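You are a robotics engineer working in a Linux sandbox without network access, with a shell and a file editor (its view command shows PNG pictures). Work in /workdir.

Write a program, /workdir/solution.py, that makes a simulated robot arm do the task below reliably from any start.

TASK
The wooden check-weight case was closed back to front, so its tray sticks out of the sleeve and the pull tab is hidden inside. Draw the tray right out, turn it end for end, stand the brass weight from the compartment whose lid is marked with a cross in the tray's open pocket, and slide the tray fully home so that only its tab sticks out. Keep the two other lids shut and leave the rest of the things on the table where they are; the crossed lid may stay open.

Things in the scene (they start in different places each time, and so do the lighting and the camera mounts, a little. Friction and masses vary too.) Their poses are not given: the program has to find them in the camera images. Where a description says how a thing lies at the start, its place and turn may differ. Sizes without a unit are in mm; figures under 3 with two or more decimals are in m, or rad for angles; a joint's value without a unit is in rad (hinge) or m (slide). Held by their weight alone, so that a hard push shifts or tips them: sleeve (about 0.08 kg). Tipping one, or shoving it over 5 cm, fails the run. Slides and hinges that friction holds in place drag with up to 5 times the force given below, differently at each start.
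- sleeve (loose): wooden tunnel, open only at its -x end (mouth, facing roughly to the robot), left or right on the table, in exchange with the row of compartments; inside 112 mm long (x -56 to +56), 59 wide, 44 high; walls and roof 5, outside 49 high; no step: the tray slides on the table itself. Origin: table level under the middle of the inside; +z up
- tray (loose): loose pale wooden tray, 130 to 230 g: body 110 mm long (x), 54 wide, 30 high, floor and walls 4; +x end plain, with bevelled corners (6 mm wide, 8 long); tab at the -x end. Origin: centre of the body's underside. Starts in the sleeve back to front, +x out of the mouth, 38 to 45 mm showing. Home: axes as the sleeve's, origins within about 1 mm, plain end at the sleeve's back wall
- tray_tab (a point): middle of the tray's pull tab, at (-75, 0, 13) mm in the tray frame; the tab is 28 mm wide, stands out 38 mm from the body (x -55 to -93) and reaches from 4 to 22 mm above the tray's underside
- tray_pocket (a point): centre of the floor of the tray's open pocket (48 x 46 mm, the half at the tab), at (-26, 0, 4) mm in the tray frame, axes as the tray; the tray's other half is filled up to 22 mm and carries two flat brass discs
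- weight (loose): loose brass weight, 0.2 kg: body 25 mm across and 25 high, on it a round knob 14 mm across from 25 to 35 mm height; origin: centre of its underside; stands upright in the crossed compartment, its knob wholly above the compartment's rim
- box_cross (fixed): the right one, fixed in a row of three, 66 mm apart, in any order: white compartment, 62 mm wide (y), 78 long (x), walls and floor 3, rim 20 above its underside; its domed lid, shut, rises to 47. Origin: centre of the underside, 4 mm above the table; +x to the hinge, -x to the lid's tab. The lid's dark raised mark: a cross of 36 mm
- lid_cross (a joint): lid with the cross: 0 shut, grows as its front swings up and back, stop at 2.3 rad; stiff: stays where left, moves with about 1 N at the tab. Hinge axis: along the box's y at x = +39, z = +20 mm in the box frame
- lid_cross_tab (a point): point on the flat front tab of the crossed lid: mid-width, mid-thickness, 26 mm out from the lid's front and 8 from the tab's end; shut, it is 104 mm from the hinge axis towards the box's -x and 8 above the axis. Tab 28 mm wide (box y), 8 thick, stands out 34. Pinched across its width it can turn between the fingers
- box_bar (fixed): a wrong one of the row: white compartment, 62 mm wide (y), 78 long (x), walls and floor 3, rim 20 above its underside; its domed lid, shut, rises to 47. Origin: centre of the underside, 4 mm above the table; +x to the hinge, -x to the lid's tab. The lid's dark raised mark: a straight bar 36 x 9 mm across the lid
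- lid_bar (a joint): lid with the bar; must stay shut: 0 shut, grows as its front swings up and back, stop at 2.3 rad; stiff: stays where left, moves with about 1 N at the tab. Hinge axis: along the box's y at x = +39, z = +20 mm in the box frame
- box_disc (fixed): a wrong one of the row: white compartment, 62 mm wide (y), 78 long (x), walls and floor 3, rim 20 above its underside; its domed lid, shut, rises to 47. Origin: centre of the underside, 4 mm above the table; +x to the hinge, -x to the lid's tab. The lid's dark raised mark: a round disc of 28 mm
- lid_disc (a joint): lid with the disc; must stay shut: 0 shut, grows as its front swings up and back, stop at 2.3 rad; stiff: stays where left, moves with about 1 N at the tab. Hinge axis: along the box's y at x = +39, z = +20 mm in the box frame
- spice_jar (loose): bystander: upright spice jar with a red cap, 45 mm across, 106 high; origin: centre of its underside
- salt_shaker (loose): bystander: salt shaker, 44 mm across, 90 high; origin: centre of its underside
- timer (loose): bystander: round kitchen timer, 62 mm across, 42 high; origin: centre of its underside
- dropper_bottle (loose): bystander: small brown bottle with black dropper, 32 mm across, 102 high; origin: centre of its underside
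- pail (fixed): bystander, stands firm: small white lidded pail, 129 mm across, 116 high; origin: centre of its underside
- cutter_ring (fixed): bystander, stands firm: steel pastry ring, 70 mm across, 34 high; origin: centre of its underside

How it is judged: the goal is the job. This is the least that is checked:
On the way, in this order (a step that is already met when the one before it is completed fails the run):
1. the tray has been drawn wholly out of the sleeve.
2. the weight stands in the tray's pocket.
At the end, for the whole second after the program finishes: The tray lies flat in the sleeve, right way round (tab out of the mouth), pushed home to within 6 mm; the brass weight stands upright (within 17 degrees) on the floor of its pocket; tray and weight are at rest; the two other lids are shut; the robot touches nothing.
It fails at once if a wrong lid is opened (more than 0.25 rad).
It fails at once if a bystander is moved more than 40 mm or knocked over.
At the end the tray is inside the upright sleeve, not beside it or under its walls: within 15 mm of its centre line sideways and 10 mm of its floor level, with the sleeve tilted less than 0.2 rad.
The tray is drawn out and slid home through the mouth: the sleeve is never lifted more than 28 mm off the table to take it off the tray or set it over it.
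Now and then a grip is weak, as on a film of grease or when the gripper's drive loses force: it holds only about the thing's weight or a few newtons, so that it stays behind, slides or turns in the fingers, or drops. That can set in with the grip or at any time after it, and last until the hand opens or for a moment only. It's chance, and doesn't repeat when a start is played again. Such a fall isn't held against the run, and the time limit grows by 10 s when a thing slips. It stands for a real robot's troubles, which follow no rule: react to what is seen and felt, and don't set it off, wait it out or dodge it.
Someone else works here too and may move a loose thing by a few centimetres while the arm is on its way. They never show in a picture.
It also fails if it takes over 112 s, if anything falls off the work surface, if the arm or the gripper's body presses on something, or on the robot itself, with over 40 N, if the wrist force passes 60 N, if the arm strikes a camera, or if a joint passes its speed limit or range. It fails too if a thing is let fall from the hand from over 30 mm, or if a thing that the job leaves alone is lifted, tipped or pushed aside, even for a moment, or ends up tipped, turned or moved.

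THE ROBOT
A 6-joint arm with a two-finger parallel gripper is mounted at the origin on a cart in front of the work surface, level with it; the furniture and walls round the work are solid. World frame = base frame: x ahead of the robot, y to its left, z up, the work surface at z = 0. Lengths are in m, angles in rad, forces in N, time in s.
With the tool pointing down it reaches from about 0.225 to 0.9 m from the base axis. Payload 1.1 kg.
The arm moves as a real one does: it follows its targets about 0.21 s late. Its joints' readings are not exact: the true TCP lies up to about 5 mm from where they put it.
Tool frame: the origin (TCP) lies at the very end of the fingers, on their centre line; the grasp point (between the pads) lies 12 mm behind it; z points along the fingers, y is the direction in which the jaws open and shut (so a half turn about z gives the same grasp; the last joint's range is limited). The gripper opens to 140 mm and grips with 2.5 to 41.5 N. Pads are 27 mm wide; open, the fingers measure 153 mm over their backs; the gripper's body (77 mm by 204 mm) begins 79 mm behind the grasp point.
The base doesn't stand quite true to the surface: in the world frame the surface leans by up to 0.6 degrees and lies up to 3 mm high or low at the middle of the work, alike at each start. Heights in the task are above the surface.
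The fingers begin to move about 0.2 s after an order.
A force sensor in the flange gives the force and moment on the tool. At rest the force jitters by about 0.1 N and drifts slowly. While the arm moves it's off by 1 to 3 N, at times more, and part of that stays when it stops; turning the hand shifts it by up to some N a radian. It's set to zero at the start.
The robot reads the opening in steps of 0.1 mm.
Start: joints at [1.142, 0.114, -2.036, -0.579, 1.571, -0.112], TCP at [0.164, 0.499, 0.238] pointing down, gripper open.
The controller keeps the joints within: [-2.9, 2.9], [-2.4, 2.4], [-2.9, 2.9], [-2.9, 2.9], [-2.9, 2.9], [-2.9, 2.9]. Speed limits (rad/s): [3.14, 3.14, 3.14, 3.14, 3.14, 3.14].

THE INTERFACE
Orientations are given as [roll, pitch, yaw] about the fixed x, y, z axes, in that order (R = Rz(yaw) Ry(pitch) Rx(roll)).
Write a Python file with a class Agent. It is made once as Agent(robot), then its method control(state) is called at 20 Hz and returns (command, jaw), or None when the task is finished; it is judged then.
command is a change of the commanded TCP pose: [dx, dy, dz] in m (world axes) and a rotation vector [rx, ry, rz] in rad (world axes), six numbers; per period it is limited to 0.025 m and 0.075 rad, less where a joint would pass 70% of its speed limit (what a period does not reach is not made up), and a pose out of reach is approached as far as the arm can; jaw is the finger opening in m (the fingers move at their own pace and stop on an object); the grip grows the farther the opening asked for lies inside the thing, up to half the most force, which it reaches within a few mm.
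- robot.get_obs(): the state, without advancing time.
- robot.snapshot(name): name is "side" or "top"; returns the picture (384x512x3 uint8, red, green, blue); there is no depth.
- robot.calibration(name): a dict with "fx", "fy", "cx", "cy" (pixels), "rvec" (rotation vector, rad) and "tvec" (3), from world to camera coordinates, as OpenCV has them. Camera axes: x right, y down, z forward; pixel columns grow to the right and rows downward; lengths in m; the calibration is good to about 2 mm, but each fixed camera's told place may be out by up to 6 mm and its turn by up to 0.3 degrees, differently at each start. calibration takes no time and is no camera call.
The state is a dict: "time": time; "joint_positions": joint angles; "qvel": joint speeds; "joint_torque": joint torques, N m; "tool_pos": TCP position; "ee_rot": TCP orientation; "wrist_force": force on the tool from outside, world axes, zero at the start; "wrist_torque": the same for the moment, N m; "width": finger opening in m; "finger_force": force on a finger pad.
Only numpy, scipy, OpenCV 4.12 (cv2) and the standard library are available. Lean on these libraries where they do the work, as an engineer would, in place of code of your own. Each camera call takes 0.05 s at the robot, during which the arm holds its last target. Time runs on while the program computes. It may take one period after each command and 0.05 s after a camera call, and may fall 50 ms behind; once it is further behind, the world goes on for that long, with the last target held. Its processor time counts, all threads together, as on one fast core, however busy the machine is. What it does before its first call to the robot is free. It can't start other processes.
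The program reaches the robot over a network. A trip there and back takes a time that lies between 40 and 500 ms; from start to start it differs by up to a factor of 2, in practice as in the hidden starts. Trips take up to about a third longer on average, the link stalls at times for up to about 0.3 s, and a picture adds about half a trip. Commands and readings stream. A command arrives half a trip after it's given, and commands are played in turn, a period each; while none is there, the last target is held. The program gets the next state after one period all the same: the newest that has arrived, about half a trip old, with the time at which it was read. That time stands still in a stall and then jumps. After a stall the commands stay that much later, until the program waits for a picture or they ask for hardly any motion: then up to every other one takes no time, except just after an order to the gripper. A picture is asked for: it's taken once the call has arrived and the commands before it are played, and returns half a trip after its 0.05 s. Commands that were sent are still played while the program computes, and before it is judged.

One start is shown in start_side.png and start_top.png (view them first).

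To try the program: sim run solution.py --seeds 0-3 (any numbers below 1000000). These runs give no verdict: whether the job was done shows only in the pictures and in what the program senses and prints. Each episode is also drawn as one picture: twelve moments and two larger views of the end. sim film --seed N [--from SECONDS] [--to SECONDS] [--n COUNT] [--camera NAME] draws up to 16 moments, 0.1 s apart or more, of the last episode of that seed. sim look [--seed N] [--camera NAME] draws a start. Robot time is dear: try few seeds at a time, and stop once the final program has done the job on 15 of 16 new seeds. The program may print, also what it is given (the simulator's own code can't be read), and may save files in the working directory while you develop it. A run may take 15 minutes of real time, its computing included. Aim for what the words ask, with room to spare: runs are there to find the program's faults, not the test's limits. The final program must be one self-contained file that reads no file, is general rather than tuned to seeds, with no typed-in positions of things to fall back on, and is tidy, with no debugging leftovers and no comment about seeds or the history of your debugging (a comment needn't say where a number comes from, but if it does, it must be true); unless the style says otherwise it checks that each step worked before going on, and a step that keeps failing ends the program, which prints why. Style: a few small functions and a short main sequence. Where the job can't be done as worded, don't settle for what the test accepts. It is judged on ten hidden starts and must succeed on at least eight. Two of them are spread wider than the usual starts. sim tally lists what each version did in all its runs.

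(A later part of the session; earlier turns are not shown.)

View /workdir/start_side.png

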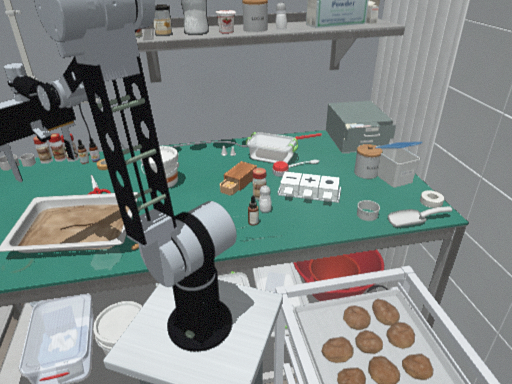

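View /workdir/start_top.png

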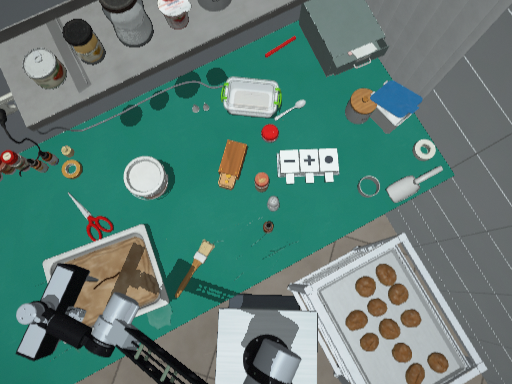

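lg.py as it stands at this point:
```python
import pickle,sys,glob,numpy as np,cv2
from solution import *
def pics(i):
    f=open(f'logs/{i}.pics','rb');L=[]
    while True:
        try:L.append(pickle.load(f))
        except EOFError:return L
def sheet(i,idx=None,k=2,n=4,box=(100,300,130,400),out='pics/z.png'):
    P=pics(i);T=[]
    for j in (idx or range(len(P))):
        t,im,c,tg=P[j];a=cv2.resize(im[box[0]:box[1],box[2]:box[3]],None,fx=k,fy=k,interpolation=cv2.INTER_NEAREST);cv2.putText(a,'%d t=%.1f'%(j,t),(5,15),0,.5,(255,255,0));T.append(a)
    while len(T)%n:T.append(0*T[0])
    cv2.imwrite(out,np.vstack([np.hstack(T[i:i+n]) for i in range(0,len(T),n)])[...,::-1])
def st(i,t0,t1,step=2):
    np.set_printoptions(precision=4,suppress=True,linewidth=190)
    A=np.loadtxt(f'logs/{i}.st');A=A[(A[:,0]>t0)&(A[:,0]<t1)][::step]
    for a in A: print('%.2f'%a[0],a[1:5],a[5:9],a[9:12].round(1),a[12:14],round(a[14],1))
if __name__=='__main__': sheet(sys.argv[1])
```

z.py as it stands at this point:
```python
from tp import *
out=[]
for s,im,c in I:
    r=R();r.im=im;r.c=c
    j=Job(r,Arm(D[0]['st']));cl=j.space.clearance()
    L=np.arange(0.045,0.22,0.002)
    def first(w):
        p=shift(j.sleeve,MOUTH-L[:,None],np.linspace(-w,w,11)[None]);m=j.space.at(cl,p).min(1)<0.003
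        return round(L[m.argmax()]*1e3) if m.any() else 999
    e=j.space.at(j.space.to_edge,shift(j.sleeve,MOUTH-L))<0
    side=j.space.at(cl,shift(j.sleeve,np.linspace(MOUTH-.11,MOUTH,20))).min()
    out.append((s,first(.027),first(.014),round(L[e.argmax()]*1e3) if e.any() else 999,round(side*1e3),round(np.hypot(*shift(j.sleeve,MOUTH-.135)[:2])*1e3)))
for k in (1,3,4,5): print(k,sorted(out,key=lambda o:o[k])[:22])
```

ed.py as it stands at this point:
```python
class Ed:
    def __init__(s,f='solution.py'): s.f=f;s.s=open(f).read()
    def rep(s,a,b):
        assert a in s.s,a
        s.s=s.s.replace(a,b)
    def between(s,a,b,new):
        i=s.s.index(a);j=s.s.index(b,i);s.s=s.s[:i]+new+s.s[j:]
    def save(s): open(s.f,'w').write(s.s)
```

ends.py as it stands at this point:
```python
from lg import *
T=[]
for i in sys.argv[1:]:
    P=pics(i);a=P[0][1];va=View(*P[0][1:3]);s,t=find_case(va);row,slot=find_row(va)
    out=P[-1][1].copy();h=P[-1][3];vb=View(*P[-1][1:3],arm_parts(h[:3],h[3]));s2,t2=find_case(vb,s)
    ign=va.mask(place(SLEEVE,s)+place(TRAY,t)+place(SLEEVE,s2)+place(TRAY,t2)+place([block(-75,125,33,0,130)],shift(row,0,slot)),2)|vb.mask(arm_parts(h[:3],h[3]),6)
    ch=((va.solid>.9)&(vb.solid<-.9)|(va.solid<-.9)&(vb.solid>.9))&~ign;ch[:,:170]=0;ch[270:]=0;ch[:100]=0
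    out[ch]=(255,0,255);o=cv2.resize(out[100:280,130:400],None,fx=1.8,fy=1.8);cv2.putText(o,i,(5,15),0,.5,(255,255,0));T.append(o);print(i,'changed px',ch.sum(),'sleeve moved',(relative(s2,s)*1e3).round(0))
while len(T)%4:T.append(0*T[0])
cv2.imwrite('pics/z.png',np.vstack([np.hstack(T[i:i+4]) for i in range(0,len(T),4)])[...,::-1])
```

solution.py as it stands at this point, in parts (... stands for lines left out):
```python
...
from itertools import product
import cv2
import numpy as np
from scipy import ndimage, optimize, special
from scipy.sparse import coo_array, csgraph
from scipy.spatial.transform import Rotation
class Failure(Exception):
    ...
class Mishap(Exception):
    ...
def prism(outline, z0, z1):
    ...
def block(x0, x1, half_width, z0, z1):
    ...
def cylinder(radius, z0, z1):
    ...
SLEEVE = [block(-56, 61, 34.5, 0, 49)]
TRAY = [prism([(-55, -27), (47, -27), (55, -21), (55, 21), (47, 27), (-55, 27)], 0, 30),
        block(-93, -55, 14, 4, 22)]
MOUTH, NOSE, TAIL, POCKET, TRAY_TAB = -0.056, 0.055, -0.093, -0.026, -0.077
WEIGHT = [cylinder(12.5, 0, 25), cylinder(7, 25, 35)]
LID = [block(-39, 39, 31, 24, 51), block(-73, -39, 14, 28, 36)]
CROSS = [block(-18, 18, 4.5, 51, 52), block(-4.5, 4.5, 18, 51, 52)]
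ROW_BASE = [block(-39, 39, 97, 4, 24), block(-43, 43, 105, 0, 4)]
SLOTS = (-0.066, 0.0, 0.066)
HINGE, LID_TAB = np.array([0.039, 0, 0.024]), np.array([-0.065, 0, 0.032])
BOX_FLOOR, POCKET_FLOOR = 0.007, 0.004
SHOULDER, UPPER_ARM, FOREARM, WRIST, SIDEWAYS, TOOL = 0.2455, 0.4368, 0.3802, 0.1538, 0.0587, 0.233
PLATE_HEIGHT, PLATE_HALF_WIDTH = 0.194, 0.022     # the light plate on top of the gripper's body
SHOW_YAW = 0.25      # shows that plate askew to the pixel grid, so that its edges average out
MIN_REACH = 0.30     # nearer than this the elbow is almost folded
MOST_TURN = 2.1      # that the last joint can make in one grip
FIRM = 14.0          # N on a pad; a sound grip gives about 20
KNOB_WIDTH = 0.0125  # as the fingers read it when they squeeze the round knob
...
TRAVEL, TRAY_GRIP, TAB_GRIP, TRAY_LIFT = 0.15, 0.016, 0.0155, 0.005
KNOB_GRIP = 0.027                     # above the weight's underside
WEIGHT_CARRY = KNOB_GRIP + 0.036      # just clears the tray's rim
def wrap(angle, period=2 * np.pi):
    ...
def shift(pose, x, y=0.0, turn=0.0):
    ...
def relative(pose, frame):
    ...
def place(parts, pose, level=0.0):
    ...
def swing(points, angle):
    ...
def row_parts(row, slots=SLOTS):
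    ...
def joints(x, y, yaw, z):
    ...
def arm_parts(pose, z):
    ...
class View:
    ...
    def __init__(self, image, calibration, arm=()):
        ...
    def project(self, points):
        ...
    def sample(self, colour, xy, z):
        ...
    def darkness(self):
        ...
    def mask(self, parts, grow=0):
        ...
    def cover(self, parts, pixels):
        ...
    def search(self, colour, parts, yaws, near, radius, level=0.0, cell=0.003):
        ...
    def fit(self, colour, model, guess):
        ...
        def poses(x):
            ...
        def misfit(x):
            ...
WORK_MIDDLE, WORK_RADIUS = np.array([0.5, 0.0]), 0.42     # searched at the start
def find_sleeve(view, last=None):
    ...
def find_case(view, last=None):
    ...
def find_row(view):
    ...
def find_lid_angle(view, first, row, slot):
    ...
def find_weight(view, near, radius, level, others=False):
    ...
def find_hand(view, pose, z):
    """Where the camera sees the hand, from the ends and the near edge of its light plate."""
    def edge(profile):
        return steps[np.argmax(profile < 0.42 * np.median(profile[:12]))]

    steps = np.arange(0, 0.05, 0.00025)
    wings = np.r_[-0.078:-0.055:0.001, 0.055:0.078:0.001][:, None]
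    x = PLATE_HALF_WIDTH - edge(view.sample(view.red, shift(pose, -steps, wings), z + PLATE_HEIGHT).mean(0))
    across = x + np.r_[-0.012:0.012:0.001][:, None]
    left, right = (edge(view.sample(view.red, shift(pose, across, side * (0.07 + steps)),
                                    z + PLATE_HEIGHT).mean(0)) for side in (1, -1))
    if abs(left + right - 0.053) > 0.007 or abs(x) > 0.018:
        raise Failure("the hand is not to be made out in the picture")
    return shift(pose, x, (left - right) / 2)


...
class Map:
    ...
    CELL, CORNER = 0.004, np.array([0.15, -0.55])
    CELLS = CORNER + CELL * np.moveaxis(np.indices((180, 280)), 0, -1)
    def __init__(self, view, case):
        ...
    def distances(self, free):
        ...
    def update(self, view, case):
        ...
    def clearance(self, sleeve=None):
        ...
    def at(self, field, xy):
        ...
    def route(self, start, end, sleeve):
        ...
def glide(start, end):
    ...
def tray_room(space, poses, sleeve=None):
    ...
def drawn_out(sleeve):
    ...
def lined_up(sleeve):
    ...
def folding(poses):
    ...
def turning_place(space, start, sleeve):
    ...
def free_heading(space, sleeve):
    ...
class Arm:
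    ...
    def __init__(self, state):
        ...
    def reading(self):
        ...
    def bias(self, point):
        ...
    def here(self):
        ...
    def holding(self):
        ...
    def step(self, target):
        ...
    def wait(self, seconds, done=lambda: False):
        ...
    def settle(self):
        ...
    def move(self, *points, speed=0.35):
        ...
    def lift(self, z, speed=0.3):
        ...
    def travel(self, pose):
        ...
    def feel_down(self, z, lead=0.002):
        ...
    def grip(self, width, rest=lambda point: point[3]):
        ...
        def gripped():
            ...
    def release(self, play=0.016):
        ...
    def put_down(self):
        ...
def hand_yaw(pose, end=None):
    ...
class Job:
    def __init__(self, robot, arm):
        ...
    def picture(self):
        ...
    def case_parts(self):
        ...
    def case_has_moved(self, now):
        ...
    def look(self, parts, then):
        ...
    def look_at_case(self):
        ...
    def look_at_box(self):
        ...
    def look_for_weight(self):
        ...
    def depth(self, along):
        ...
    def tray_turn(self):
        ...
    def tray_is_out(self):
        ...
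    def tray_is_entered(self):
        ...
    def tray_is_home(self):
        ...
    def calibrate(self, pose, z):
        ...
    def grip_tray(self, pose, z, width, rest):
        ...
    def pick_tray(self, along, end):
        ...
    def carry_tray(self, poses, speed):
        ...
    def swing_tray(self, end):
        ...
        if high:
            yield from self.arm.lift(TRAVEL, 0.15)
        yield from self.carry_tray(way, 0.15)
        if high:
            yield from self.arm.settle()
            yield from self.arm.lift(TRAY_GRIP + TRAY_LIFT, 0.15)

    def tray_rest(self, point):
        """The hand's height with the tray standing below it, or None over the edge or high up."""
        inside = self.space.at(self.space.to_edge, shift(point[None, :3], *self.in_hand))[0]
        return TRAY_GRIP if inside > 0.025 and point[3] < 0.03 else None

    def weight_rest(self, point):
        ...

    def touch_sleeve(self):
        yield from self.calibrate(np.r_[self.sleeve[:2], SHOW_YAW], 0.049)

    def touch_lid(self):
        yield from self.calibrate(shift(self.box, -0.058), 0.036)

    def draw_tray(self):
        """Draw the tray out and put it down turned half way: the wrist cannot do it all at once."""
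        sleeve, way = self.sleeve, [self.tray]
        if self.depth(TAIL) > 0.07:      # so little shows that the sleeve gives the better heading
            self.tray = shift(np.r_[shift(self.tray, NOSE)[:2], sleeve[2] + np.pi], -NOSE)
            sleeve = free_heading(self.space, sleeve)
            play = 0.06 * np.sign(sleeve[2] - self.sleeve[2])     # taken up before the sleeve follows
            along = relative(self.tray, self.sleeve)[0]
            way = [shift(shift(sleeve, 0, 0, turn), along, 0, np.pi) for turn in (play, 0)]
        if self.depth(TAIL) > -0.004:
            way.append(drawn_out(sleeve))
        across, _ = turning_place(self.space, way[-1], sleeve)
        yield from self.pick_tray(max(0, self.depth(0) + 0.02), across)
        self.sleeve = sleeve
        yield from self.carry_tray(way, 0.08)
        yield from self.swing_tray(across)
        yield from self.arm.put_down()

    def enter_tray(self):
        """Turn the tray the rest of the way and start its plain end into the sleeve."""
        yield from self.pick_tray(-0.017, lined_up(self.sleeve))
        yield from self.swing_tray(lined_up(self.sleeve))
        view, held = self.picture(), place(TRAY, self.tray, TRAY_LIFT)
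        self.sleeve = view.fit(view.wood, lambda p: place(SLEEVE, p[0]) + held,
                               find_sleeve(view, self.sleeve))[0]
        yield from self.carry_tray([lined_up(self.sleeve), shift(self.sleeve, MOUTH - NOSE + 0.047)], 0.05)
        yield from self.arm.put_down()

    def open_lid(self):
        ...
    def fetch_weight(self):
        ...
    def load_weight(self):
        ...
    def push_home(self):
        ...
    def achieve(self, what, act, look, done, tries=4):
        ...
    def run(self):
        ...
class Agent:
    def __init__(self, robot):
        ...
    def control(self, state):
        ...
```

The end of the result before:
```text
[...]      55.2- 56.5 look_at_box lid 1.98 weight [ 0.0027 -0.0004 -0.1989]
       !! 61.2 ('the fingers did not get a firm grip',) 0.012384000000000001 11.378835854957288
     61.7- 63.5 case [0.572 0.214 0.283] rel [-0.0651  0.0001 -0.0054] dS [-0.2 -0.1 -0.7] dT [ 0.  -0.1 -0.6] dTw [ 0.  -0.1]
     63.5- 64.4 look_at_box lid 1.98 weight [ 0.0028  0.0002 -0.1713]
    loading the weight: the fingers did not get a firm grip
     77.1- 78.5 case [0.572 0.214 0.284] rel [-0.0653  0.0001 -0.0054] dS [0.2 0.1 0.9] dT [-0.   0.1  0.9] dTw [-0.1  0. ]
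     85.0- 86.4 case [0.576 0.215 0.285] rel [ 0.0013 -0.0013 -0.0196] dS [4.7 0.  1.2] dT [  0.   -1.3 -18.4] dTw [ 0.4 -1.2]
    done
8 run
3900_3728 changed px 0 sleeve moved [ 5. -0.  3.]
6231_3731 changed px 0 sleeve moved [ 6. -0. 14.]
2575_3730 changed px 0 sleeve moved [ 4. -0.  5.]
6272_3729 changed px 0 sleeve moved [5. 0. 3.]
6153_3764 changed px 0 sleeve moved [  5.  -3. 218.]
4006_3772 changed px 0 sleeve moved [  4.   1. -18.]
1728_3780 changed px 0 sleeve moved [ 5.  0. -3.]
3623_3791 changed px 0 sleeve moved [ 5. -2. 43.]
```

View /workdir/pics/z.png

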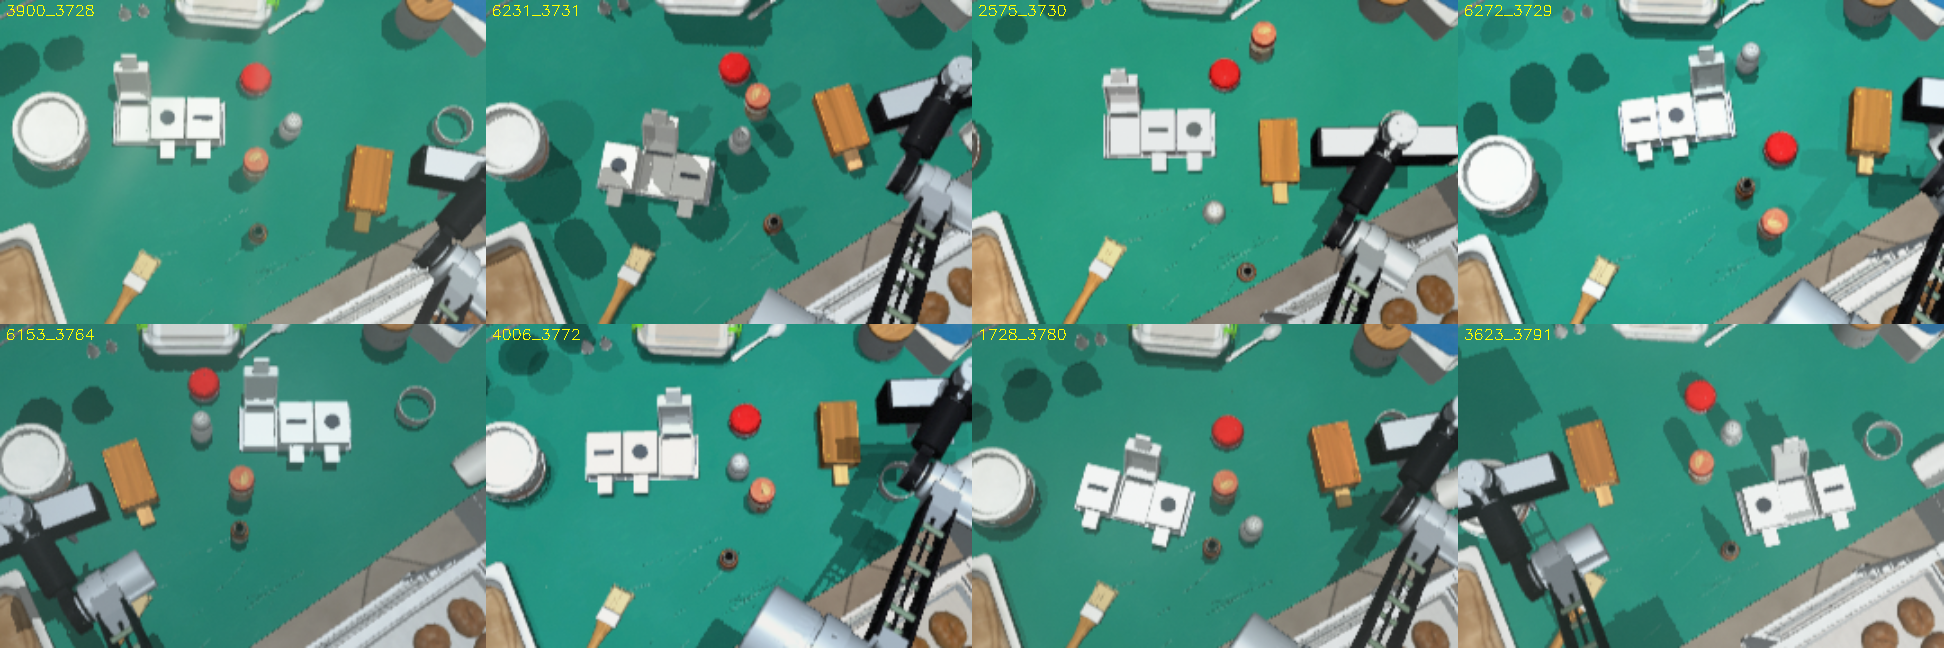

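```bash
cd /workdir; cat > z.py <<'E'
from lg import *
import os
seen=set();o=[];miss={}
for f in sorted(glob.glob('logs/*.pics'),key=os.path.getmtime)[::-1]:
    i=os.path.basename(f)[:-5];P=pics(i)
    if i.split('_')[0] in seen or len(P)<12: continue
    seen.add(i.split('_')[0])
    for t,im,c,tg in P:
        if (abs(tg[3]-.078)<.005 and t<7) or (abs(tg[3]-.063)<.006 and 33<t<62 and abs(tg[3]-.066)<.008):
            v=View(im,c)
            try: p=find_hand(v,tg[:3],tg[3])
            except Failure: print('fail',i,t);continue
            z=tg[3]+PLATE_HEIGHT;st=np.arange(0,.05,.00025);wings=np.r_[-0.078:-0.055:0.001, 0.055:0.078:0.001][:, None]
            pr=[v.sample(v.red,shift(p,-st,wings),z).mean(0)]+[v.sample(v.red,shift(p,np.r_[-.012:.012:.001][:,None],s*(.07+st)),z).mean(0) for s in(1,-1)]
            inner=v.sample(v.red,shift(p,np.r_[-.014:.014:.002][:,None],np.r_[-.088:-.05:.002,.05:.088:.002][None]),z)
            o.append([min(pr[0][:68].min()/np.median(pr[0][:12]),*[q[:84].min()/np.median(q[:12]) for q in pr[1:]]),max(q[80:135].min()/np.median(q[:12]) for q in pr),max(q[80:135].min() for q in pr),inner.min(),inner.max()])
o=np.array(o);print(len(o));print('inner ratio',np.sort(o[:,0])[:6],'\nblack ratio',np.sort(o[:,1])[-6:],'\nblack',np.sort(o[:,2])[-6:],'\nplate min',np.sort(o[:,3])[:6],'max',np.sort(o[:,4])[:4])
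# glance test: move the wood in the earlier picture by 20 mm
class J(Job):
    def __init__(s): pass
for i in ['3900_3728','2575_3730','6272_3729','6153_3764','4006_3772','1728_3780']:
    P=pics(i);s,_=find_case(View(*P[0][1:3]));res=[]
    for a,b,which in((0,1,'both'),(2,3,'both'),(4,5,'tray'),(7,10,'both'),(11,12,'both')):
        s,t=find_case(View(*P[a][1:3]),s);n=0
        for ang in np.arange(8)*np.pi/4:
            v=View(*P[a][1:3]);d=np.r_[.02*np.cos(ang),.02*np.sin(ang),0];j=J();j.sleeve,j.tray=(s+d if which=='both' else s),t+d
            old=v.mask(place(SLEEVE,s)+place(TRAY,t),1);new=v.mask(j.case_parts())
            v.warm=v.warm&~old|new;v.bare=(v.bare|old)&~v.mask(j.case_parts(),1);j.case_view=v
            n+=j.case_has_moved(View(*P[b][1:3]))
        res.append(int(n))
    print(i,res)
E
python3 z.py
```

```text
57
inner ratio [0.857416   0.91973305 0.92051435 0.9229009  0.92313164 0.93702734] 
black ratio [0.24164867 0.2420329  0.24925406 0.27396664 0.28486    0.3129355 ] 
black [50.676025 50.9882   51.862305 52.62846  52.697674 55.70406 ] 
plate min [ 94.09375 106.      106.      106.03125 107.46289 111.48633] max [181.95312 182.      190.66797 191.60547]
3900_3728 [8, 8, 8, 8, 8]
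2575_3730 [7, 8, 8, 8, 8]
6272_3729 [8, 8, 8, 8, 8]
6153_3764 [6, 8, 8, 8, 8]
4006_3772 [7, 8, 8, 8, 8]
1728_3780 [7, 8, 8, 8, 8]
```

```bash
cd /workdir; python3 - <<'E'
from ed import *
e=Ed()
e.rep("profile < 0.42 * np.median(profile[:12])","profile < 72")
e.rep('''    def edge(profile):
''','''    def edge(profile):      # where the plate, lit or shaded, gives way to the black body or the table
''')
e.between("    def draw_tray","    def enter_tray",'''    def draw_tray(self):
        """Draw the tray out and put it down turned half way: the wrist cannot do it all at once."""
        heading = self.sleeve
        if self.depth(TAIL) > 0.07:      # so little shows that the sleeve gives the better direction
            self.tray = shift(np.r_[shift(self.tray, NOSE)[:2], heading[2] + np.pi], -NOSE)
            heading = free_heading(self.space, heading)
        clear = drawn_out(heading) if self.depth(TAIL) > -0.004 else self.tray
        across, _ = turning_place(self.space, clear, heading)
        yield from self.pick_tray(max(0, self.depth(0) + 0.02), across)
        if not np.allclose(heading, self.sleeve):
            yield from self.swivel_case(heading)
        yield from self.carry_tray([clear], 0.08)
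        yield from self.swing_tray(across)
        yield from self.arm.put_down()

''')
e.rep('''    def tray_rest(''','''    def swivel_case(self, heading):
        """Turn the sleeve on the spot by the tray inside it, going further by the play between them."""
        along, play = relative(self.tray, self.sleeve)[0], 0.06 * np.sign(heading[2] - self.sleeve[2])
        self.sleeve = heading
        for turn in (play, 0):
            yield from self.carry_tray([shift(shift(heading, 0, 0, turn), along, 0, np.pi)], 0.05)
            yield from self.arm.wait(0.3)

    def tray_rest(''')
e.save()
E
cat solution.py dbg.py > dev.py; sim run dev.py --seeds 8,165,201,189 > r.txt; grep -v -E "grip w [0-9]|feel_down|calibrate|drawn" r.txt | cut -c1-150; python3 ends.py $(grep " log " r.txt | awk '{print $2}'); sed -n 1,425p solution.py; awk 'length>110' solution.py
```

View /workdir/pics/z.png

```text
seed 8: ran (71.52 s, 2.04 s of it while the program computed)
  peaks (forces smoothed over 0.04 s; joint_speed as a share of its limit): {'wrist_N': 15.85, 'joint_speed': 0.47}
  printed:
    log 8518_3925
      6.9-  8.4 case [0.509 0.254 0.173] rel [-0.0425 -0.0014  3.1038] dS [0.4 0.1 1. ] dT [ 0.   0.2 -3.8] dTw [ 0.  -0.2]
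     19.7- 22.9 case [ 0.508  0.255 -0.228] rel [-0.1178  0.0226 -1.5838] dS [-1.1  0.4 -1. ] dT [  0.9   1.2 -14. ] dTw [ 0.9 -1.1]
     32.5- 33.8 case [ 0.508  0.255 -0.227] rel [-0.0634  0.0002 -0.0069] dS [0.5 0.  1.2] dT [ 1.1  0.1 -5.7] dTw [ 1.1 -0.1]
     47.1- 48.4 look_at_box lid 1.98 weight [-0.0046 -0.0005 -0.0345]
     61.2- 62.5 case [ 0.508  0.255 -0.227] rel [-0.0635  0.0002 -0.0069] dS [ 0.   0.  -0.1] dT [-0.1 -0.  -0.1] dTw [-0.1  0. ]
     68.4- 69.7 case [ 0.514  0.254 -0.23 ] rel [0.0007 0.0011 0.0157] dS [ 5.4  0.1 -2.5] dT [ 0.1  1.2 13.2] dTw [0.4 1.1]
    done
seed 165: ran (73.96 s, 2.08 s of it while the program computed)
  peaks (forces smoothed over 0.04 s; joint_speed as a share of its limit): {'wrist_N': 18.05, 'joint_speed': 0.49}
  printed:
    log 2746_3926
      7.9-  9.4 case [0.644 0.146 0.263] rel [-0.0394 -0.0003  3.1248] dS [ 0.3 -0.1  2.9] dT [  0.1   0.6 -16.5] dTw [ 0.  -0.6]
     21.3- 24.5 case [ 0.642  0.153 -0.165] rel [-0.1759  0.0851 -1.585 ] dS [-0.9  2.  22.4] dT [0.8 1.3 8.2] dTw [ 1.2 -1. ]
     34.1- 35.6 case [ 0.642  0.153 -0.164] rel [-0.0619  0.0001 -0.0063] dS [0.4 0.  0.3] dT [ 2.5  0.1 -6. ] dTw [ 2.5 -0.3]
     48.6- 49.8 look_at_box lid 1.98 weight [-0.0077  0.0033 -0.2665]
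     62.7- 64.2 case [ 0.642  0.153 -0.164] rel [-0.0623  0.0001 -0.0069] dS [-0.   0.  -0.1] dT [-0.4  0.  -0.7] dTw [-0.4  0.1]
     70.5- 71.9 case [ 0.647  0.153 -0.166] rel [ 0.0012 -0.0038 -0.0441] dS [ 4.9  0.1 -2.3] dT [  0.1  -3.7 -46.3] dTw [-0.5 -3.6]
    done
seed 201: ran (76.08 s, 2.4 s of it while the program computed)
  peaks (forces smoothed over 0.04 s; joint_speed as a share of its limit): {'wrist_N': 18.77, 'joint_speed': 0.49}
  printed:
    log 6947_3927
      7.7-  9.2 case [0.6   0.124 0.054] rel [-0.0384 -0.0004  3.121 ] dS [0.3 0.  1.2] dT [-0.  -0.1  1.9] dTw [0.  0.1]
     20.6- 23.8 case [ 0.6    0.137 -0.178] rel [-0.1586  0.096   1.5842] dS [  0.7  -1.3 -31.4] dT [  3.7  -1.2 -18. ] dTw [1.7 3.4]
     32.8- 34.3 case [ 0.6    0.137 -0.18 ] rel [-0.0637 -0.0001 -0.0008] dS [ 0.7  0.  -2.1] dT [ 1.   0.1 -2.9] dTw [ 1.  -0.1]
     46.1- 47.3 look_at_box lid 1.98 weight [ 0.0025  0.0037 -0.0168]
     59.5- 61.0 case [ 0.6    0.137 -0.18 ] rel [-0.0637 -0.0001 -0.0022] dS [-0.  -0.   0.3] dT [-0.  -0.1 -1.1] dTw [-0.  -0.1]
       !! 65.4 ('the grip went weak',) 0.027936 13.10488298535347
     65.8- 67.3 case [ 0.6    0.137 -0.179] rel [-0.0289 -0.0008 -0.0125] dS [0.  0.  0.4] dT [ -5.1  -0.8 -12.1] dTw [-5.1  0.1]
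    sliding the tray home: the grip went weak
     72.8- 74.2 case [ 0.604  0.137 -0.181] rel [ 0.0017 -0.0027 -0.0401] dS [ 4.   0.2 -2.1] dT [ -0.3  -2.6 -42.3] dTw [-0.7 -2.5]
    done
seed 189: ran (81.48 s, 2.47 s of it while the program computed)
  peaks (forces smoothed over 0.04 s; joint_speed as a share of its limit): {'wrist_N': 14.5, 'joint_speed': 0.45}
  printed:
    log 6329_3924
      7.3-  8.8 case [0.528 0.228 0.202] rel [-0.0431 -0.0003  3.1133] dS [ 0.5 -0.   0.9] dT [ 0.  -0.3  8. ] dTw [-0.1  0.3]
       !! 15.5 ('the grip went weak',) 0.054 10.761960446834564
     17.3- 18.8 case [0.529 0.225 0.542] rel [-0.0769 -0.0001 -3.1331] dS [ -1.4  -2.7 -10.8] dT [-0.1  2.1 -2.3] dTw [ 1.2 -1.7]
    drawing the tray out: the grip went weak
     28.5- 31.7 case [0.528 0.225 0.542] rel [-0.1175 -0.0234  1.5714] dS [-0.4 -0.   0.8] dT [ 0.6 -2.1  1.4] dTw [1.5 1.6]
     41.5- 43.0 case [0.528 0.225 0.543] rel [-0.0598 -0.0018  0.0077] dS [0.5 0.  1. ] dT [ 4.7 -1.9  8.7] dTw [5.  0.8]
     56.4- 57.5 look_at_box lid 1.98 weight [-0.0014 -0.0048  0.2838]
     70.3- 71.7 case [0.528 0.226 0.525] rel [-0.0597 -0.0036  0.0244] dS [ -0.1   0.6 -18. ] dT [ 0.  -0.1 -1.3] dTw [ 0.1 -0. ]
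     78.0- 79.5 case [0.532 0.227 0.562] rel [ 0.0022 -0.0036 -0.0732] dS [ 4.4 -0.8 37.5] dT [  0.7  -4.3 -35.7] dTw [ 2.8 -3.4]
    done
4 run
8518_3925 changed px 0 sleeve moved [   5.   -1. -402.]
2746_3926 changed px 0 sleeve moved [   5.    5. -426.]
6947_3927 changed px 0 sleeve moved [   5.   13. -234.]
6329_3924 changed px 0 sleeve moved [  4.  -2. 360.]
"""Turn the tray of the check-weight case round, load the brass weight and close the case.

Things are located in the top camera by fitting their outlines. A pose is (x, y, yaw) as that
camera sees it, and heights are above the table; Arm converts both to the robot's own readings.
Whatever takes time is a generator that yields one command per period.
"""
from itertools import product

import cv2
import numpy as np
from scipy import ndimage, optimize, special
from scipy.sparse import coo_array, csgraph
from scipy.spatial.transform import Rotation


class Failure(Exception):
    """The job cannot go on; the message says why."""


class Mishap(Exception):
    """One attempt at a step went wrong; the step is looked at and tried again."""


# ---------------------------------------------------------------- shapes and poses

def prism(outline, z0, z1):
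    """Corners (m) of an upright convex prism given in mm."""
    return np.array([(x, y, z) for x, y in outline for z in (z0, z1)]) / 1000


def block(x0, x1, half_width, z0, z1):
    return prism(product((x0, x1), (-half_width, half_width)), z0, z1)


def cylinder(radius, z0, z1):
    turns = np.arange(12) * np.pi / 6
    return prism(radius * np.c_[np.cos(turns), np.sin(turns)], z0, z1)


SLEEVE = [block(-56, 61, 34.5, 0, 49)]
TRAY = [prism([(-55, -27), (47, -27), (55, -21), (55, 21), (47, 27), (-55, 27)], 0, 30),
        block(-93, -55, 14, 4, 22)]
MOUTH, NOSE, TAIL, POCKET, TRAY_TAB = -0.056, 0.055, -0.093, -0.026, -0.077
WEIGHT = [cylinder(12.5, 0, 25), cylinder(7, 25, 35)]
LID = [block(-39, 39, 31, 24, 51), block(-73, -39, 14, 28, 36)]
CROSS = [block(-18, 18, 4.5, 51, 52), block(-4.5, 4.5, 18, 51, 52)]
ROW_BASE = [block(-39, 39, 97, 4, 24), block(-43, 43, 105, 0, 4)]
SLOTS = (-0.066, 0.0, 0.066)
HINGE, LID_TAB = np.array([0.039, 0, 0.024]), np.array([-0.065, 0, 0.032])
BOX_FLOOR, POCKET_FLOOR = 0.007, 0.004

SHOULDER, UPPER_ARM, FOREARM, WRIST, SIDEWAYS, TOOL = 0.2455, 0.4368, 0.3802, 0.1538, 0.0587, 0.233
PLATE_HEIGHT, PLATE_HALF_WIDTH = 0.194, 0.022     # the light plate on top of the gripper's body
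SHOW_YAW = 0.25      # shows that plate askew to the pixel grid, so that its edges average out
MIN_REACH = 0.30     # nearer than this the elbow is almost folded
MOST_TURN = 2.1      # that the last joint can make in one grip
FIRM = 14.0          # N on a pad; a sound grip gives about 20
KNOB_WIDTH = 0.0125  # as the fingers read it when they squeeze the round knob

# Heights of the finger tips. The low ones keep the gripper's body above the bystanders.
TRAVEL, TRAY_GRIP, TAB_GRIP, TRAY_LIFT = 0.15, 0.016, 0.0155, 0.005
KNOB_GRIP = 0.027                     # above the weight's underside
WEIGHT_CARRY = KNOB_GRIP + 0.036      # just clears the tray's rim


def wrap(angle, period=2 * np.pi):
    return (angle + period / 2) % period - period / 2


def shift(pose, x, y=0.0, turn=0.0):
    """The pose at (x, y, turn) in the frame of another; arrays broadcast."""
    px, py, yaw = np.moveaxis(np.asarray(pose), -1, 0)
    c, s = np.cos(yaw), np.sin(yaw)
    return np.stack(np.broadcast_arrays(px + c * x - s * y, py + s * x + c * y, yaw + turn), -1)


def relative(pose, frame):
    dx, dy, turn = pose - frame
    return np.r_[shift([0, 0, -frame[2]], dx, dy)[:2], wrap(turn)]


def place(parts, pose, level=0.0):
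    return [np.c_[shift(pose, p[:, 0], p[:, 1])[:, :2], p[:, 2] + level] for p in parts]


def swing(points, angle):
    """Points of a shut lid, with the lid opened by an angle."""
    return Rotation.from_rotvec([0, angle, 0]).apply(points - HINGE) + HINGE


def row_parts(row, slots=SLOTS):
    return [p for y in slots for p in place(LID, shift(row, 0, y))] + place(ROW_BASE, row)


def joints(x, y, yaw, z):
    """Joints 1, 2, 3, 4 and 6 with the tool pointing down."""
    reach = np.sqrt(x ** 2 + y ** 2 - SIDEWAYS ** 2)
    out, up = reach - WRIST, z + TOOL - SHOULDER
    base = np.arctan2(y, x) - np.arctan2(SIDEWAYS, reach)
    bend = np.arccos(np.clip((out ** 2 + up ** 2 - UPPER_ARM ** 2 - FOREARM ** 2)
                             / (2 * UPPER_ARM * FOREARM), -1, 1))
    lean = np.arctan2(out, up) - np.arctan2(FOREARM * np.sin(bend), UPPER_ARM + FOREARM * np.cos(bend))
    return np.array([base, lean, -bend, np.pi / 2 - lean - bend, base - yaw])


def arm_parts(pose, z):
    """Convex parts that enclose the arm, to tell what it hides from the camera."""
    base, lean = joints(*pose, z)[:2]
    elbow = (UPPER_ARM * np.sin(lean), 0.04, SHOULDER + UPPER_ARM * np.cos(lean))
    wrist = (np.hypot(*pose[:2]) - WRIST, 0.01, z + TOOL)
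    links = [np.vstack([block(-55, 55, 95, -50, 50) + elbow, block(-40, 40, 70, -40, 40) + end])
             for end in (wrist, (0, 0.02, SHOULDER))]
    return (place([block(-28, 28, 108, 90, 205), block(-30, 30, 50, -30, 90)], pose, z)
            + place([block(-180, 30, 30, 200, 285)], (*pose[:2], base), z) + place(links, (0, 0, base)))


# ---------------------------------------------------------------- vision

class View:
    """A top picture. Its colour maps run from -1 (table) over 0 (can't tell) to +1 (thing)."""

    def __init__(self, image, calibration, arm=()):
        self.cal = calibration
        self.rotation = cv2.Rodrigues(np.asarray(calibration["rvec"], float))[0]
        self.red, self.green, blue = red, green, blue = cv2.split(image.astype(np.float32))
        greenness = (green - red) / (green + red + 20)
        self.bare = (greenness > 0.17) & (green > 0.9 * blue)
        patches = cv2.morphologyEx(np.uint8(self.bare), cv2.MORPH_OPEN, np.ones((7, 7)))
        self.table = cv2.fillConvexPoly(0 * patches, cv2.convexHull(cv2.findNonZero(patches)), 1)
        self.solid = np.clip((0.17 - greenness) / 0.12, -1, 1)
        self.warm = (((red - blue) / (red + blue + 20) > 0.14) & (green > 0.4 * red)
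                     & (cv2.dilate(self.table, None, iterations=25) > 0))     # the tray may overhang
        self.wood = np.where(cv2.dilate(np.uint8(self.warm), None), np.clip(1 - greenness / 0.1, -1, 1),
                             np.minimum(self.solid, 0))
        self.wood[(self.table == 0) & ~self.warm] = -1
        self.yellow = (np.minimum(red, green) - blue) / (green + blue + 20)
        self.hidden = self.mask(arm, 3)

    def project(self, points):
        q = points @ self.rotation.T + np.ravel(self.cal["tvec"])
        return (q[..., :2] / q[..., 2:] * [self.cal["fx"], self.cal["fy"]]
                + [self.cal["cx"], self.cal["cy"]]).astype(np.float32)

    def sample(self, colour, xy, z):
        """A colour map at a 2-D array of places on the level z."""
        uv = self.project(np.dstack([xy[..., :2], np.full(xy.shape[:2], z)]))
        return cv2.remap(np.float32(colour), uv, None, cv2.INTER_LINEAR)

    def darkness(self):
        """How much darker each pixel is than its surroundings: picks out the lids' marks."""
        return 1 - self.green / (ndimage.grey_closing(self.green, 13) + 1)

    def mask(self, parts, grow=0):
        """The pixels that convex parts cover, and those up to `grow` pixels from them."""
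        mask = np.zeros(self.red.shape, np.uint8)
        for part in parts:
            cv2.fillConvexPoly(mask, np.int32(16 * cv2.convexHull(self.project(part))), 1, shift=4)
        return cv2.dilate(mask, None, iterations=grow) > 0

    def cover(self, parts, pixels):
        """How far each pixel (row, column) is covered by convex parts, smoothly from 0 to 1."""
        depth = []
        for part in parts:
            hull = cv2.convexHull(self.project(part)[:, ::-1].copy())[:, 0].astype(float)
            inward = (np.roll(hull, -1, 0) - hull) @ [[0, 1], [-1, 0]]
            inward /= np.linalg.norm(inward, axis=1, keepdims=True) + 1e-9
            depth.append((inward @ pixels.T - (inward * hull).sum(1, keepdims=True)).min(0))
        return np.minimum(special.expit(3 * np.array(depth)).sum(0), 1)

    def search(self, colour, parts, yaws, near, radius, level=0.0, cell=0.003):
        """Coarse pose of a thing by template matching, and its score (1 is a perfect match)."""
        half = int(np.linalg.norm(np.vstack(parts)[:, :2], axis=1).max() / cell) + 5
        reach = half + int(radius / cell)
        offsets = cell * (np.moveaxis(np.indices((2 * reach + 1,) * 2), 0, -1) - reach)
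        plan = self.sample(colour, near[:2] + offsets, level + 0.7 * parts[0][:, 2].max())
        allowed = np.uint8(np.linalg.norm(offsets, axis=2) < radius)
        best = (None, -np.inf)
        for yaw in yaws:
            shape = np.zeros((2 * half + 1,) * 2, np.float32)
            for part in place(parts, (0, 0, yaw)):
                cv2.fillConvexPoly(shape, cv2.convexHull(np.int32(part[:, 1::-1] / cell + half + 0.5)), 1)
            border = cv2.dilate(shape, None, iterations=4) - shape
            score = cv2.filter2D(plan, -1, shape) - cv2.filter2D(np.maximum(plan, 0), -1, 1.5 * border)
            _, top, _, (j, i) = cv2.minMaxLoc(score / shape.sum(), allowed)
            if top > best[1]:
                best = (np.r_[near[:2] + offsets[i, j], yaw], top)
        return best

    def fit(self, colour, model, guess):
        """Refine poses so that the outline of model(poses) follows a colour map."""
        guess = np.atleast_2d(guess)
        unit = np.array([0.003, 0.003, 0.05])
        pixels = np.argwhere(self.mask(model(guess), 4))
        seen = colour[tuple(pixels.T)]

        def poses(x):
            return guess + unit * (x.reshape(-1, 3) - 10)

        def misfit(x):
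            return np.r_[seen * (self.cover(model(poses(x)), pixels) - (seen > 0)), 0.1 * (x - 10)]

        return poses(optimize.least_squares(misfit, np.full(guess.size, 10.0), diff_step=0.003,
                                            ftol=1e-4, max_nfev=20).x)


WORK_MIDDLE, WORK_RADIUS = np.array([0.5, 0.0]), 0.42     # searched at the start


def find_sleeve(view, last=None):
    """Rough pose of the sleeve; `last` is where it was last seen."""
    near, radius = (WORK_MIDDLE, WORK_RADIUS) if last is None else (last, 0.08)
    sleeve, score = view.search(view.wood, SLEEVE, np.arange(-1.0, 1.01, 0.1), near, radius)
    if score < 0.35:
        raise Failure("the sleeve is not to be seen")
    return sleeve


def find_case(view, last=None):
    """Poses of the sleeve and of the tray, which at first is in the sleeve and later may be out."""
    sleeve = find_sleeve(view, last)
    outside = view.wood * ~view.mask(place(SLEEVE, sleeve), 1)
    tray, score = view.search(outside, TRAY, sleeve[2] + np.array([0, np.pi]), shift(sleeve, -0.06), 0.075)
    if last is not None:
        loose, match = view.search(outside, TRAY, np.arange(48) * np.pi / 24, shift(sleeve, -0.13),
                                   0.26, cell=0.004)
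        if match > max(score, 0.45):
            tray, score = loose, match
    if score < 0.04:
        raise Failure("the tray is not to be seen")
    return view.fit(view.wood, lambda p: place(SLEEVE, p[0]) + place(TRAY, p[1]), [sleeve, tray])


def find_row(view):
    """Pose of the row of compartments, and the crossed one's place along it."""
    row, score = view.search(view.solid, row_parts((0, 0, 0)), np.arange(-0.9, 0.91, 0.06),
                             WORK_MIDDLE, WORK_RADIUS, cell=0.004)
    row = view.fit(view.solid, lambda p: row_parts(p[0]), row)[0]
    spots = np.array([[13, -13, 9, 9, -9, -9], [0, 0, 9, -9, 9, -9]]) / 1000   # two arms, four gaps
    dark = view.sample(view.darkness(), shift(row, spots[0], spots[1] + np.c_[list(SLOTS)]), 0.052)
    crossed = dark[:, :2].mean(1) - dark[:, 2:].mean(1)
    if score < 0.6 or crossed.max() < 0.2:
        raise Failure("the crossed compartment is not to be seen")
    return row, SLOTS[crossed.argmax()]


def find_lid_angle(view, first, row, slot):
    """The crossed lid's angle, from its outline over what was bare table at first, and its mark."""
    angles = np.arange(0, 2.31, 0.03)
    box, rest = shift(row, 0, slot), row_parts(row, [y for y in SLOTS if y != slot])
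    lids = [place([swing(p, a) for p in LID], box) for a in angles]
    telling = (first.solid < 0.5) | view.mask(lids[0])
    pixels = np.argwhere(view.mask(sum(lids, []), 1) & telling & ~view.mask(rest))
    solid, dark = view.solid[tuple(pixels.T)], view.darkness()
    scores = []
    for angle, lid in zip(angles, lids):
        mark = view.mask(place([swing(p, angle) for p in CROSS], box))
        scores.append(view.cover(lid, pixels) @ solid + 4 * (angle < 1.2) * (dark[mark] - 0.25).sum())
    return angles[np.argmax(scores)]


def find_weight(view, near, radius, level, others=False):
    """Pose of the weight standing on a level, or None. `others` masks things of like colour."""
    white = np.median(view.yellow[(abs(view.red - view.green) < 15) & (view.green > 150)])
    brass = np.where(others, -1, np.clip((view.yellow - white - 0.045) / 0.035, -1, 1))
    weight, score = view.search(brass, WEIGHT, [0], near, radius, level, cell=0.002)
    return view.fit(brass, lambda p: place(WEIGHT, p[0], level), weight)[0] if score > 0.3 else None


def find_hand(view, pose, z):
    """Where the camera sees the hand, from the ends and the near edge of its light plate."""
    def edge(profile):      # where the plate, lit or shaded, gives way to the black body or the table
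        return steps[np.argmax(profile < 72)]

    steps = np.arange(0, 0.05, 0.00025)
    wings = np.r_[-0.078:-0.055:0.001, 0.055:0.078:0.001][:, None]
    x = PLATE_HALF_WIDTH - edge(view.sample(view.red, shift(pose, -steps, wings), z + PLATE_HEIGHT).mean(0))
    across = x + np.r_[-0.012:0.012:0.001][:, None]
    left, right = (edge(view.sample(view.red, shift(pose, across, side * (0.07 + steps)),
                                    z + PLATE_HEIGHT).mean(0)) for side in (1, -1))
    if abs(left + right - 0.053) > 0.007 or abs(x) > 0.018:
        raise Failure("the hand is not to be made out in the picture")
    return shift(pose, x, (left - right) / 2)


# ---------------------------------------------------------------- free space

class Map:
    """Where the table is bare. What the arm hides is kept from earlier pictures."""
    CELL, CORNER = 0.004, np.array([0.15, -0.55])
    CELLS = CORNER + CELL * np.moveaxis(np.indices((180, 280)), 0, -1)

    def __init__(self, view, case):
        self.table = view.sample(view.table, self.CELLS, 0) > 0.5
        self.to_edge = self.distances(self.table)
        self.bare = np.zeros_like(self.table)
        self.update(view, case)

    def distances(self, free):
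        return self.CELL * (ndimage.distance_transform_edt(free) - ndimage.distance_transform_edt(~free))

    def update(self, view, case):
        bare = view.sample(view.bare | view.mask(case, 2), self.CELLS, 0) > 0.5
        self.bare = bare | (self.bare & (view.sample(view.hidden, self.CELLS, 0) > 0))

    def clearance(self, sleeve=None):
        """Distance to the nearest thing on the table, without the tray; the sleeve counts if given."""
        things = ndimage.binary_opening(~self.bare & (self.to_edge > 0.006), np.ones((2, 2)))
        if sleeve is not None:
            corners = (place(SLEEVE, sleeve)[0][:, :2] - self.CORNER) / self.CELL
            things = cv2.fillConvexPoly(np.uint8(things), cv2.convexHull(np.int32(corners[:, ::-1] + 0.5)), 1) > 0
        return self.distances(~things)

    def at(self, field, xy):
        index = np.moveaxis((xy[..., :2] - self.CORNER) / self.CELL, -1, 0)
        return ndimage.map_coordinates(field, index, order=1, mode="nearest")

    def route(self, start, end, sleeve):
        """A short way that keeps away from things and from the table's edge, or None if too narrow."""
        clearance, reach = self.clearance(sleeve), np.linalg.norm(self.CELLS, axis=2) - MIN_REACH
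        room = np.minimum.reduce([clearance, self.to_edge + 0.02, reach + 0.05]).ravel()
        cost = 1 + np.exp(np.minimum((0.05 - room) / 0.008, 12))
        number = np.arange(room.size).reshape(self.bare.shape)
        tails = np.tile(number[:-1, 1:-1].ravel(), 4)
        steps = np.repeat([[0, 1], [1, -1], [1, 0], [1, 1]], len(tails) // 4, axis=0)
        heads = tails + steps @ [number.shape[1], 1]
        graph = coo_array((np.hypot(*steps.T) * (cost[tails] + cost[heads]), (tails, heads)),
                          shape=(room.size,) * 2)
        first, last = (number[tuple(np.int32((p[:2] - self.CORNER) / self.CELL + 0.5))] for p in (start, end))
        following = csgraph.dijkstra(graph, False, last, return_predecessors=True)[1]
        way = [first]
        while way[-1] != last:
            way.append(following[way[-1]])
        if room[way[6:-6]].min(initial=1) < 0.028:
            return None
        return cv2.approxPolyDP(np.float32(self.CELLS.reshape(-1, 2)[way]), 0.004, False)[:, 0]


def glide(start, end):
    """Tray poses from one to another, turning about the middle of its length; arrays broadcast."""
    middle = (NOSE + TAIL) / 2
    start, change = shift(start, middle), shift(end, middle) - shift(start, middle)
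    change[..., 2] = wrap(change[..., 2])
    return shift(start + np.linspace(0, change, 12), -middle)


def tray_room(space, poses, sleeve=None):
    """The least gap between the tray, with the fingers round it, and anything else."""
    outline = np.array(list(product((-55, -35, -15, 5, 25, 47), (-27, 27))) + [(55, 0)]
                       + list(product((-93, -74), (-14, 14))) + list(product((-12, 30), (-36, 36)))) / 1000
    room = space.clearance()
    if sleeve is not None:       # brushing past the sleeve does no harm
        room = np.minimum(room, space.clearance(sleeve) + 0.008)
    return space.at(room, shift(poses[..., None, :], *outline.T)).min(-1)


def drawn_out(sleeve):
    return shift(sleeve, MOUTH + TAIL - 0.012, 0, np.pi)


def lined_up(sleeve):
    return shift(sleeve, MOUTH - NOSE - 0.016)


def folding(poses):
    """A cost that soars where a grip on the tray would be too near the robot."""
    reach = np.minimum(*(np.linalg.norm(shift(poses, x)[..., :2], axis=-1) for x in (-0.017, 0.038)))
    return np.exp((MIN_REACH - 0.005 - reach) / 0.004)


def turning_place(space, start, sleeve):
    """Where to put the tray down half turned, and the least room on the way there and to the mouth."""
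    grid = np.meshgrid(np.r_[-0.24:0.0:0.012], np.r_[-0.216:0.217:0.012], [-np.pi / 2, np.pi / 2])
    places = shift(sleeve, *(a.ravel() for a in grid))
    places = places[(space.at(space.to_edge, places) > 0.045)
                    & (np.hypot(places[:, 0], places[:, 1]) > MIN_REACH + 0.015)
                    & (abs(wrap(places[:, 2] - start[2])) < MOST_TURN)]
    poses = np.concatenate([glide(start, places), glide(places, lined_up(sleeve))])
    room = tray_room(space, poses, sleeve)
    overhang = special.expit((0.03 - space.at(space.to_edge, poses)) / 0.01)
    crowding = np.exp(-np.maximum(room, -0.005) / 0.008) + folding(poses)
    best = np.argmin((crowding + 0.3 * overhang).mean(0) + np.exp((0.002 - room[len(room) // 2]) / 0.004)
                     + 0.2 * np.linalg.norm((places - lined_up(sleeve))[:, :2], axis=1))
    return places[best], room[1:, best].min()


def free_heading(space, sleeve):
    """The sleeve's pose; if something lies in the tray's way, the least swivel that clears it."""
    side, turn = np.meshgrid(np.arange(-3, 4) * 0.005, np.arange(-9, 10) * 0.05)
    poses = shift(sleeve, 0, side, turn)
    room = space.at(space.clearance(), shift(poses[:, :, None], np.r_[-0.19:0.04:0.01])).min(2)
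    effort = 0.25 * ((turn != 0) | (side != 0)) + 2.5 * abs(turn) + 20 * abs(side)
    cost = np.exp((0.038 - room) / 0.008) + folding(drawn_out(poses)) + effort
    choices = [(i, cost[i].argmin()) for i in cost.min(1).argsort()[:5]]
    choices = [poses[choice] for choice in choices if room[choice] > 0.035]
    if not choices:
        raise Failure("there is no room to draw the tray out")
    return next((p for p in choices if turning_place(space, drawn_out(p), p)[1] > 0.008), choices[0])


# ---------------------------------------------------------------- the arm

class Arm:
    """Moves the hand, pointing down. Points are (x, y, yaw, z)."""

    def __init__(self, state):
        self.state, self.jaw = state, 0.08
        self.target = self.reading()
        self.sites = []      # (place, robot's reading minus camera pose and height) where measured
        self.held = None     # width of the thing in the hand
        self.rest = None     # rest(point): the hand's height when that thing stands there, or None

    def reading(self):
        x, y, z = self.state["tool_pos"]
        angles = self.state["joint_positions"]
        return np.array([x, y, angles[0] - angles[5], z])

    def bias(self, point):
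        if not self.sites:
            return np.zeros(4)
        places, biases = map(np.array, zip(*self.sites))
        return np.average(biases, axis=0, weights=1 / (((places - point[:2]) ** 2).sum(1) + 1e-4))

    def here(self):
        return self.target - self.bias(self.target)

            things = cv2.fillConvexPoly(np.uint8(things), cv2.convexHull(np.int32(corners[:, ::-1] + 0.5)), 1) > 0
```

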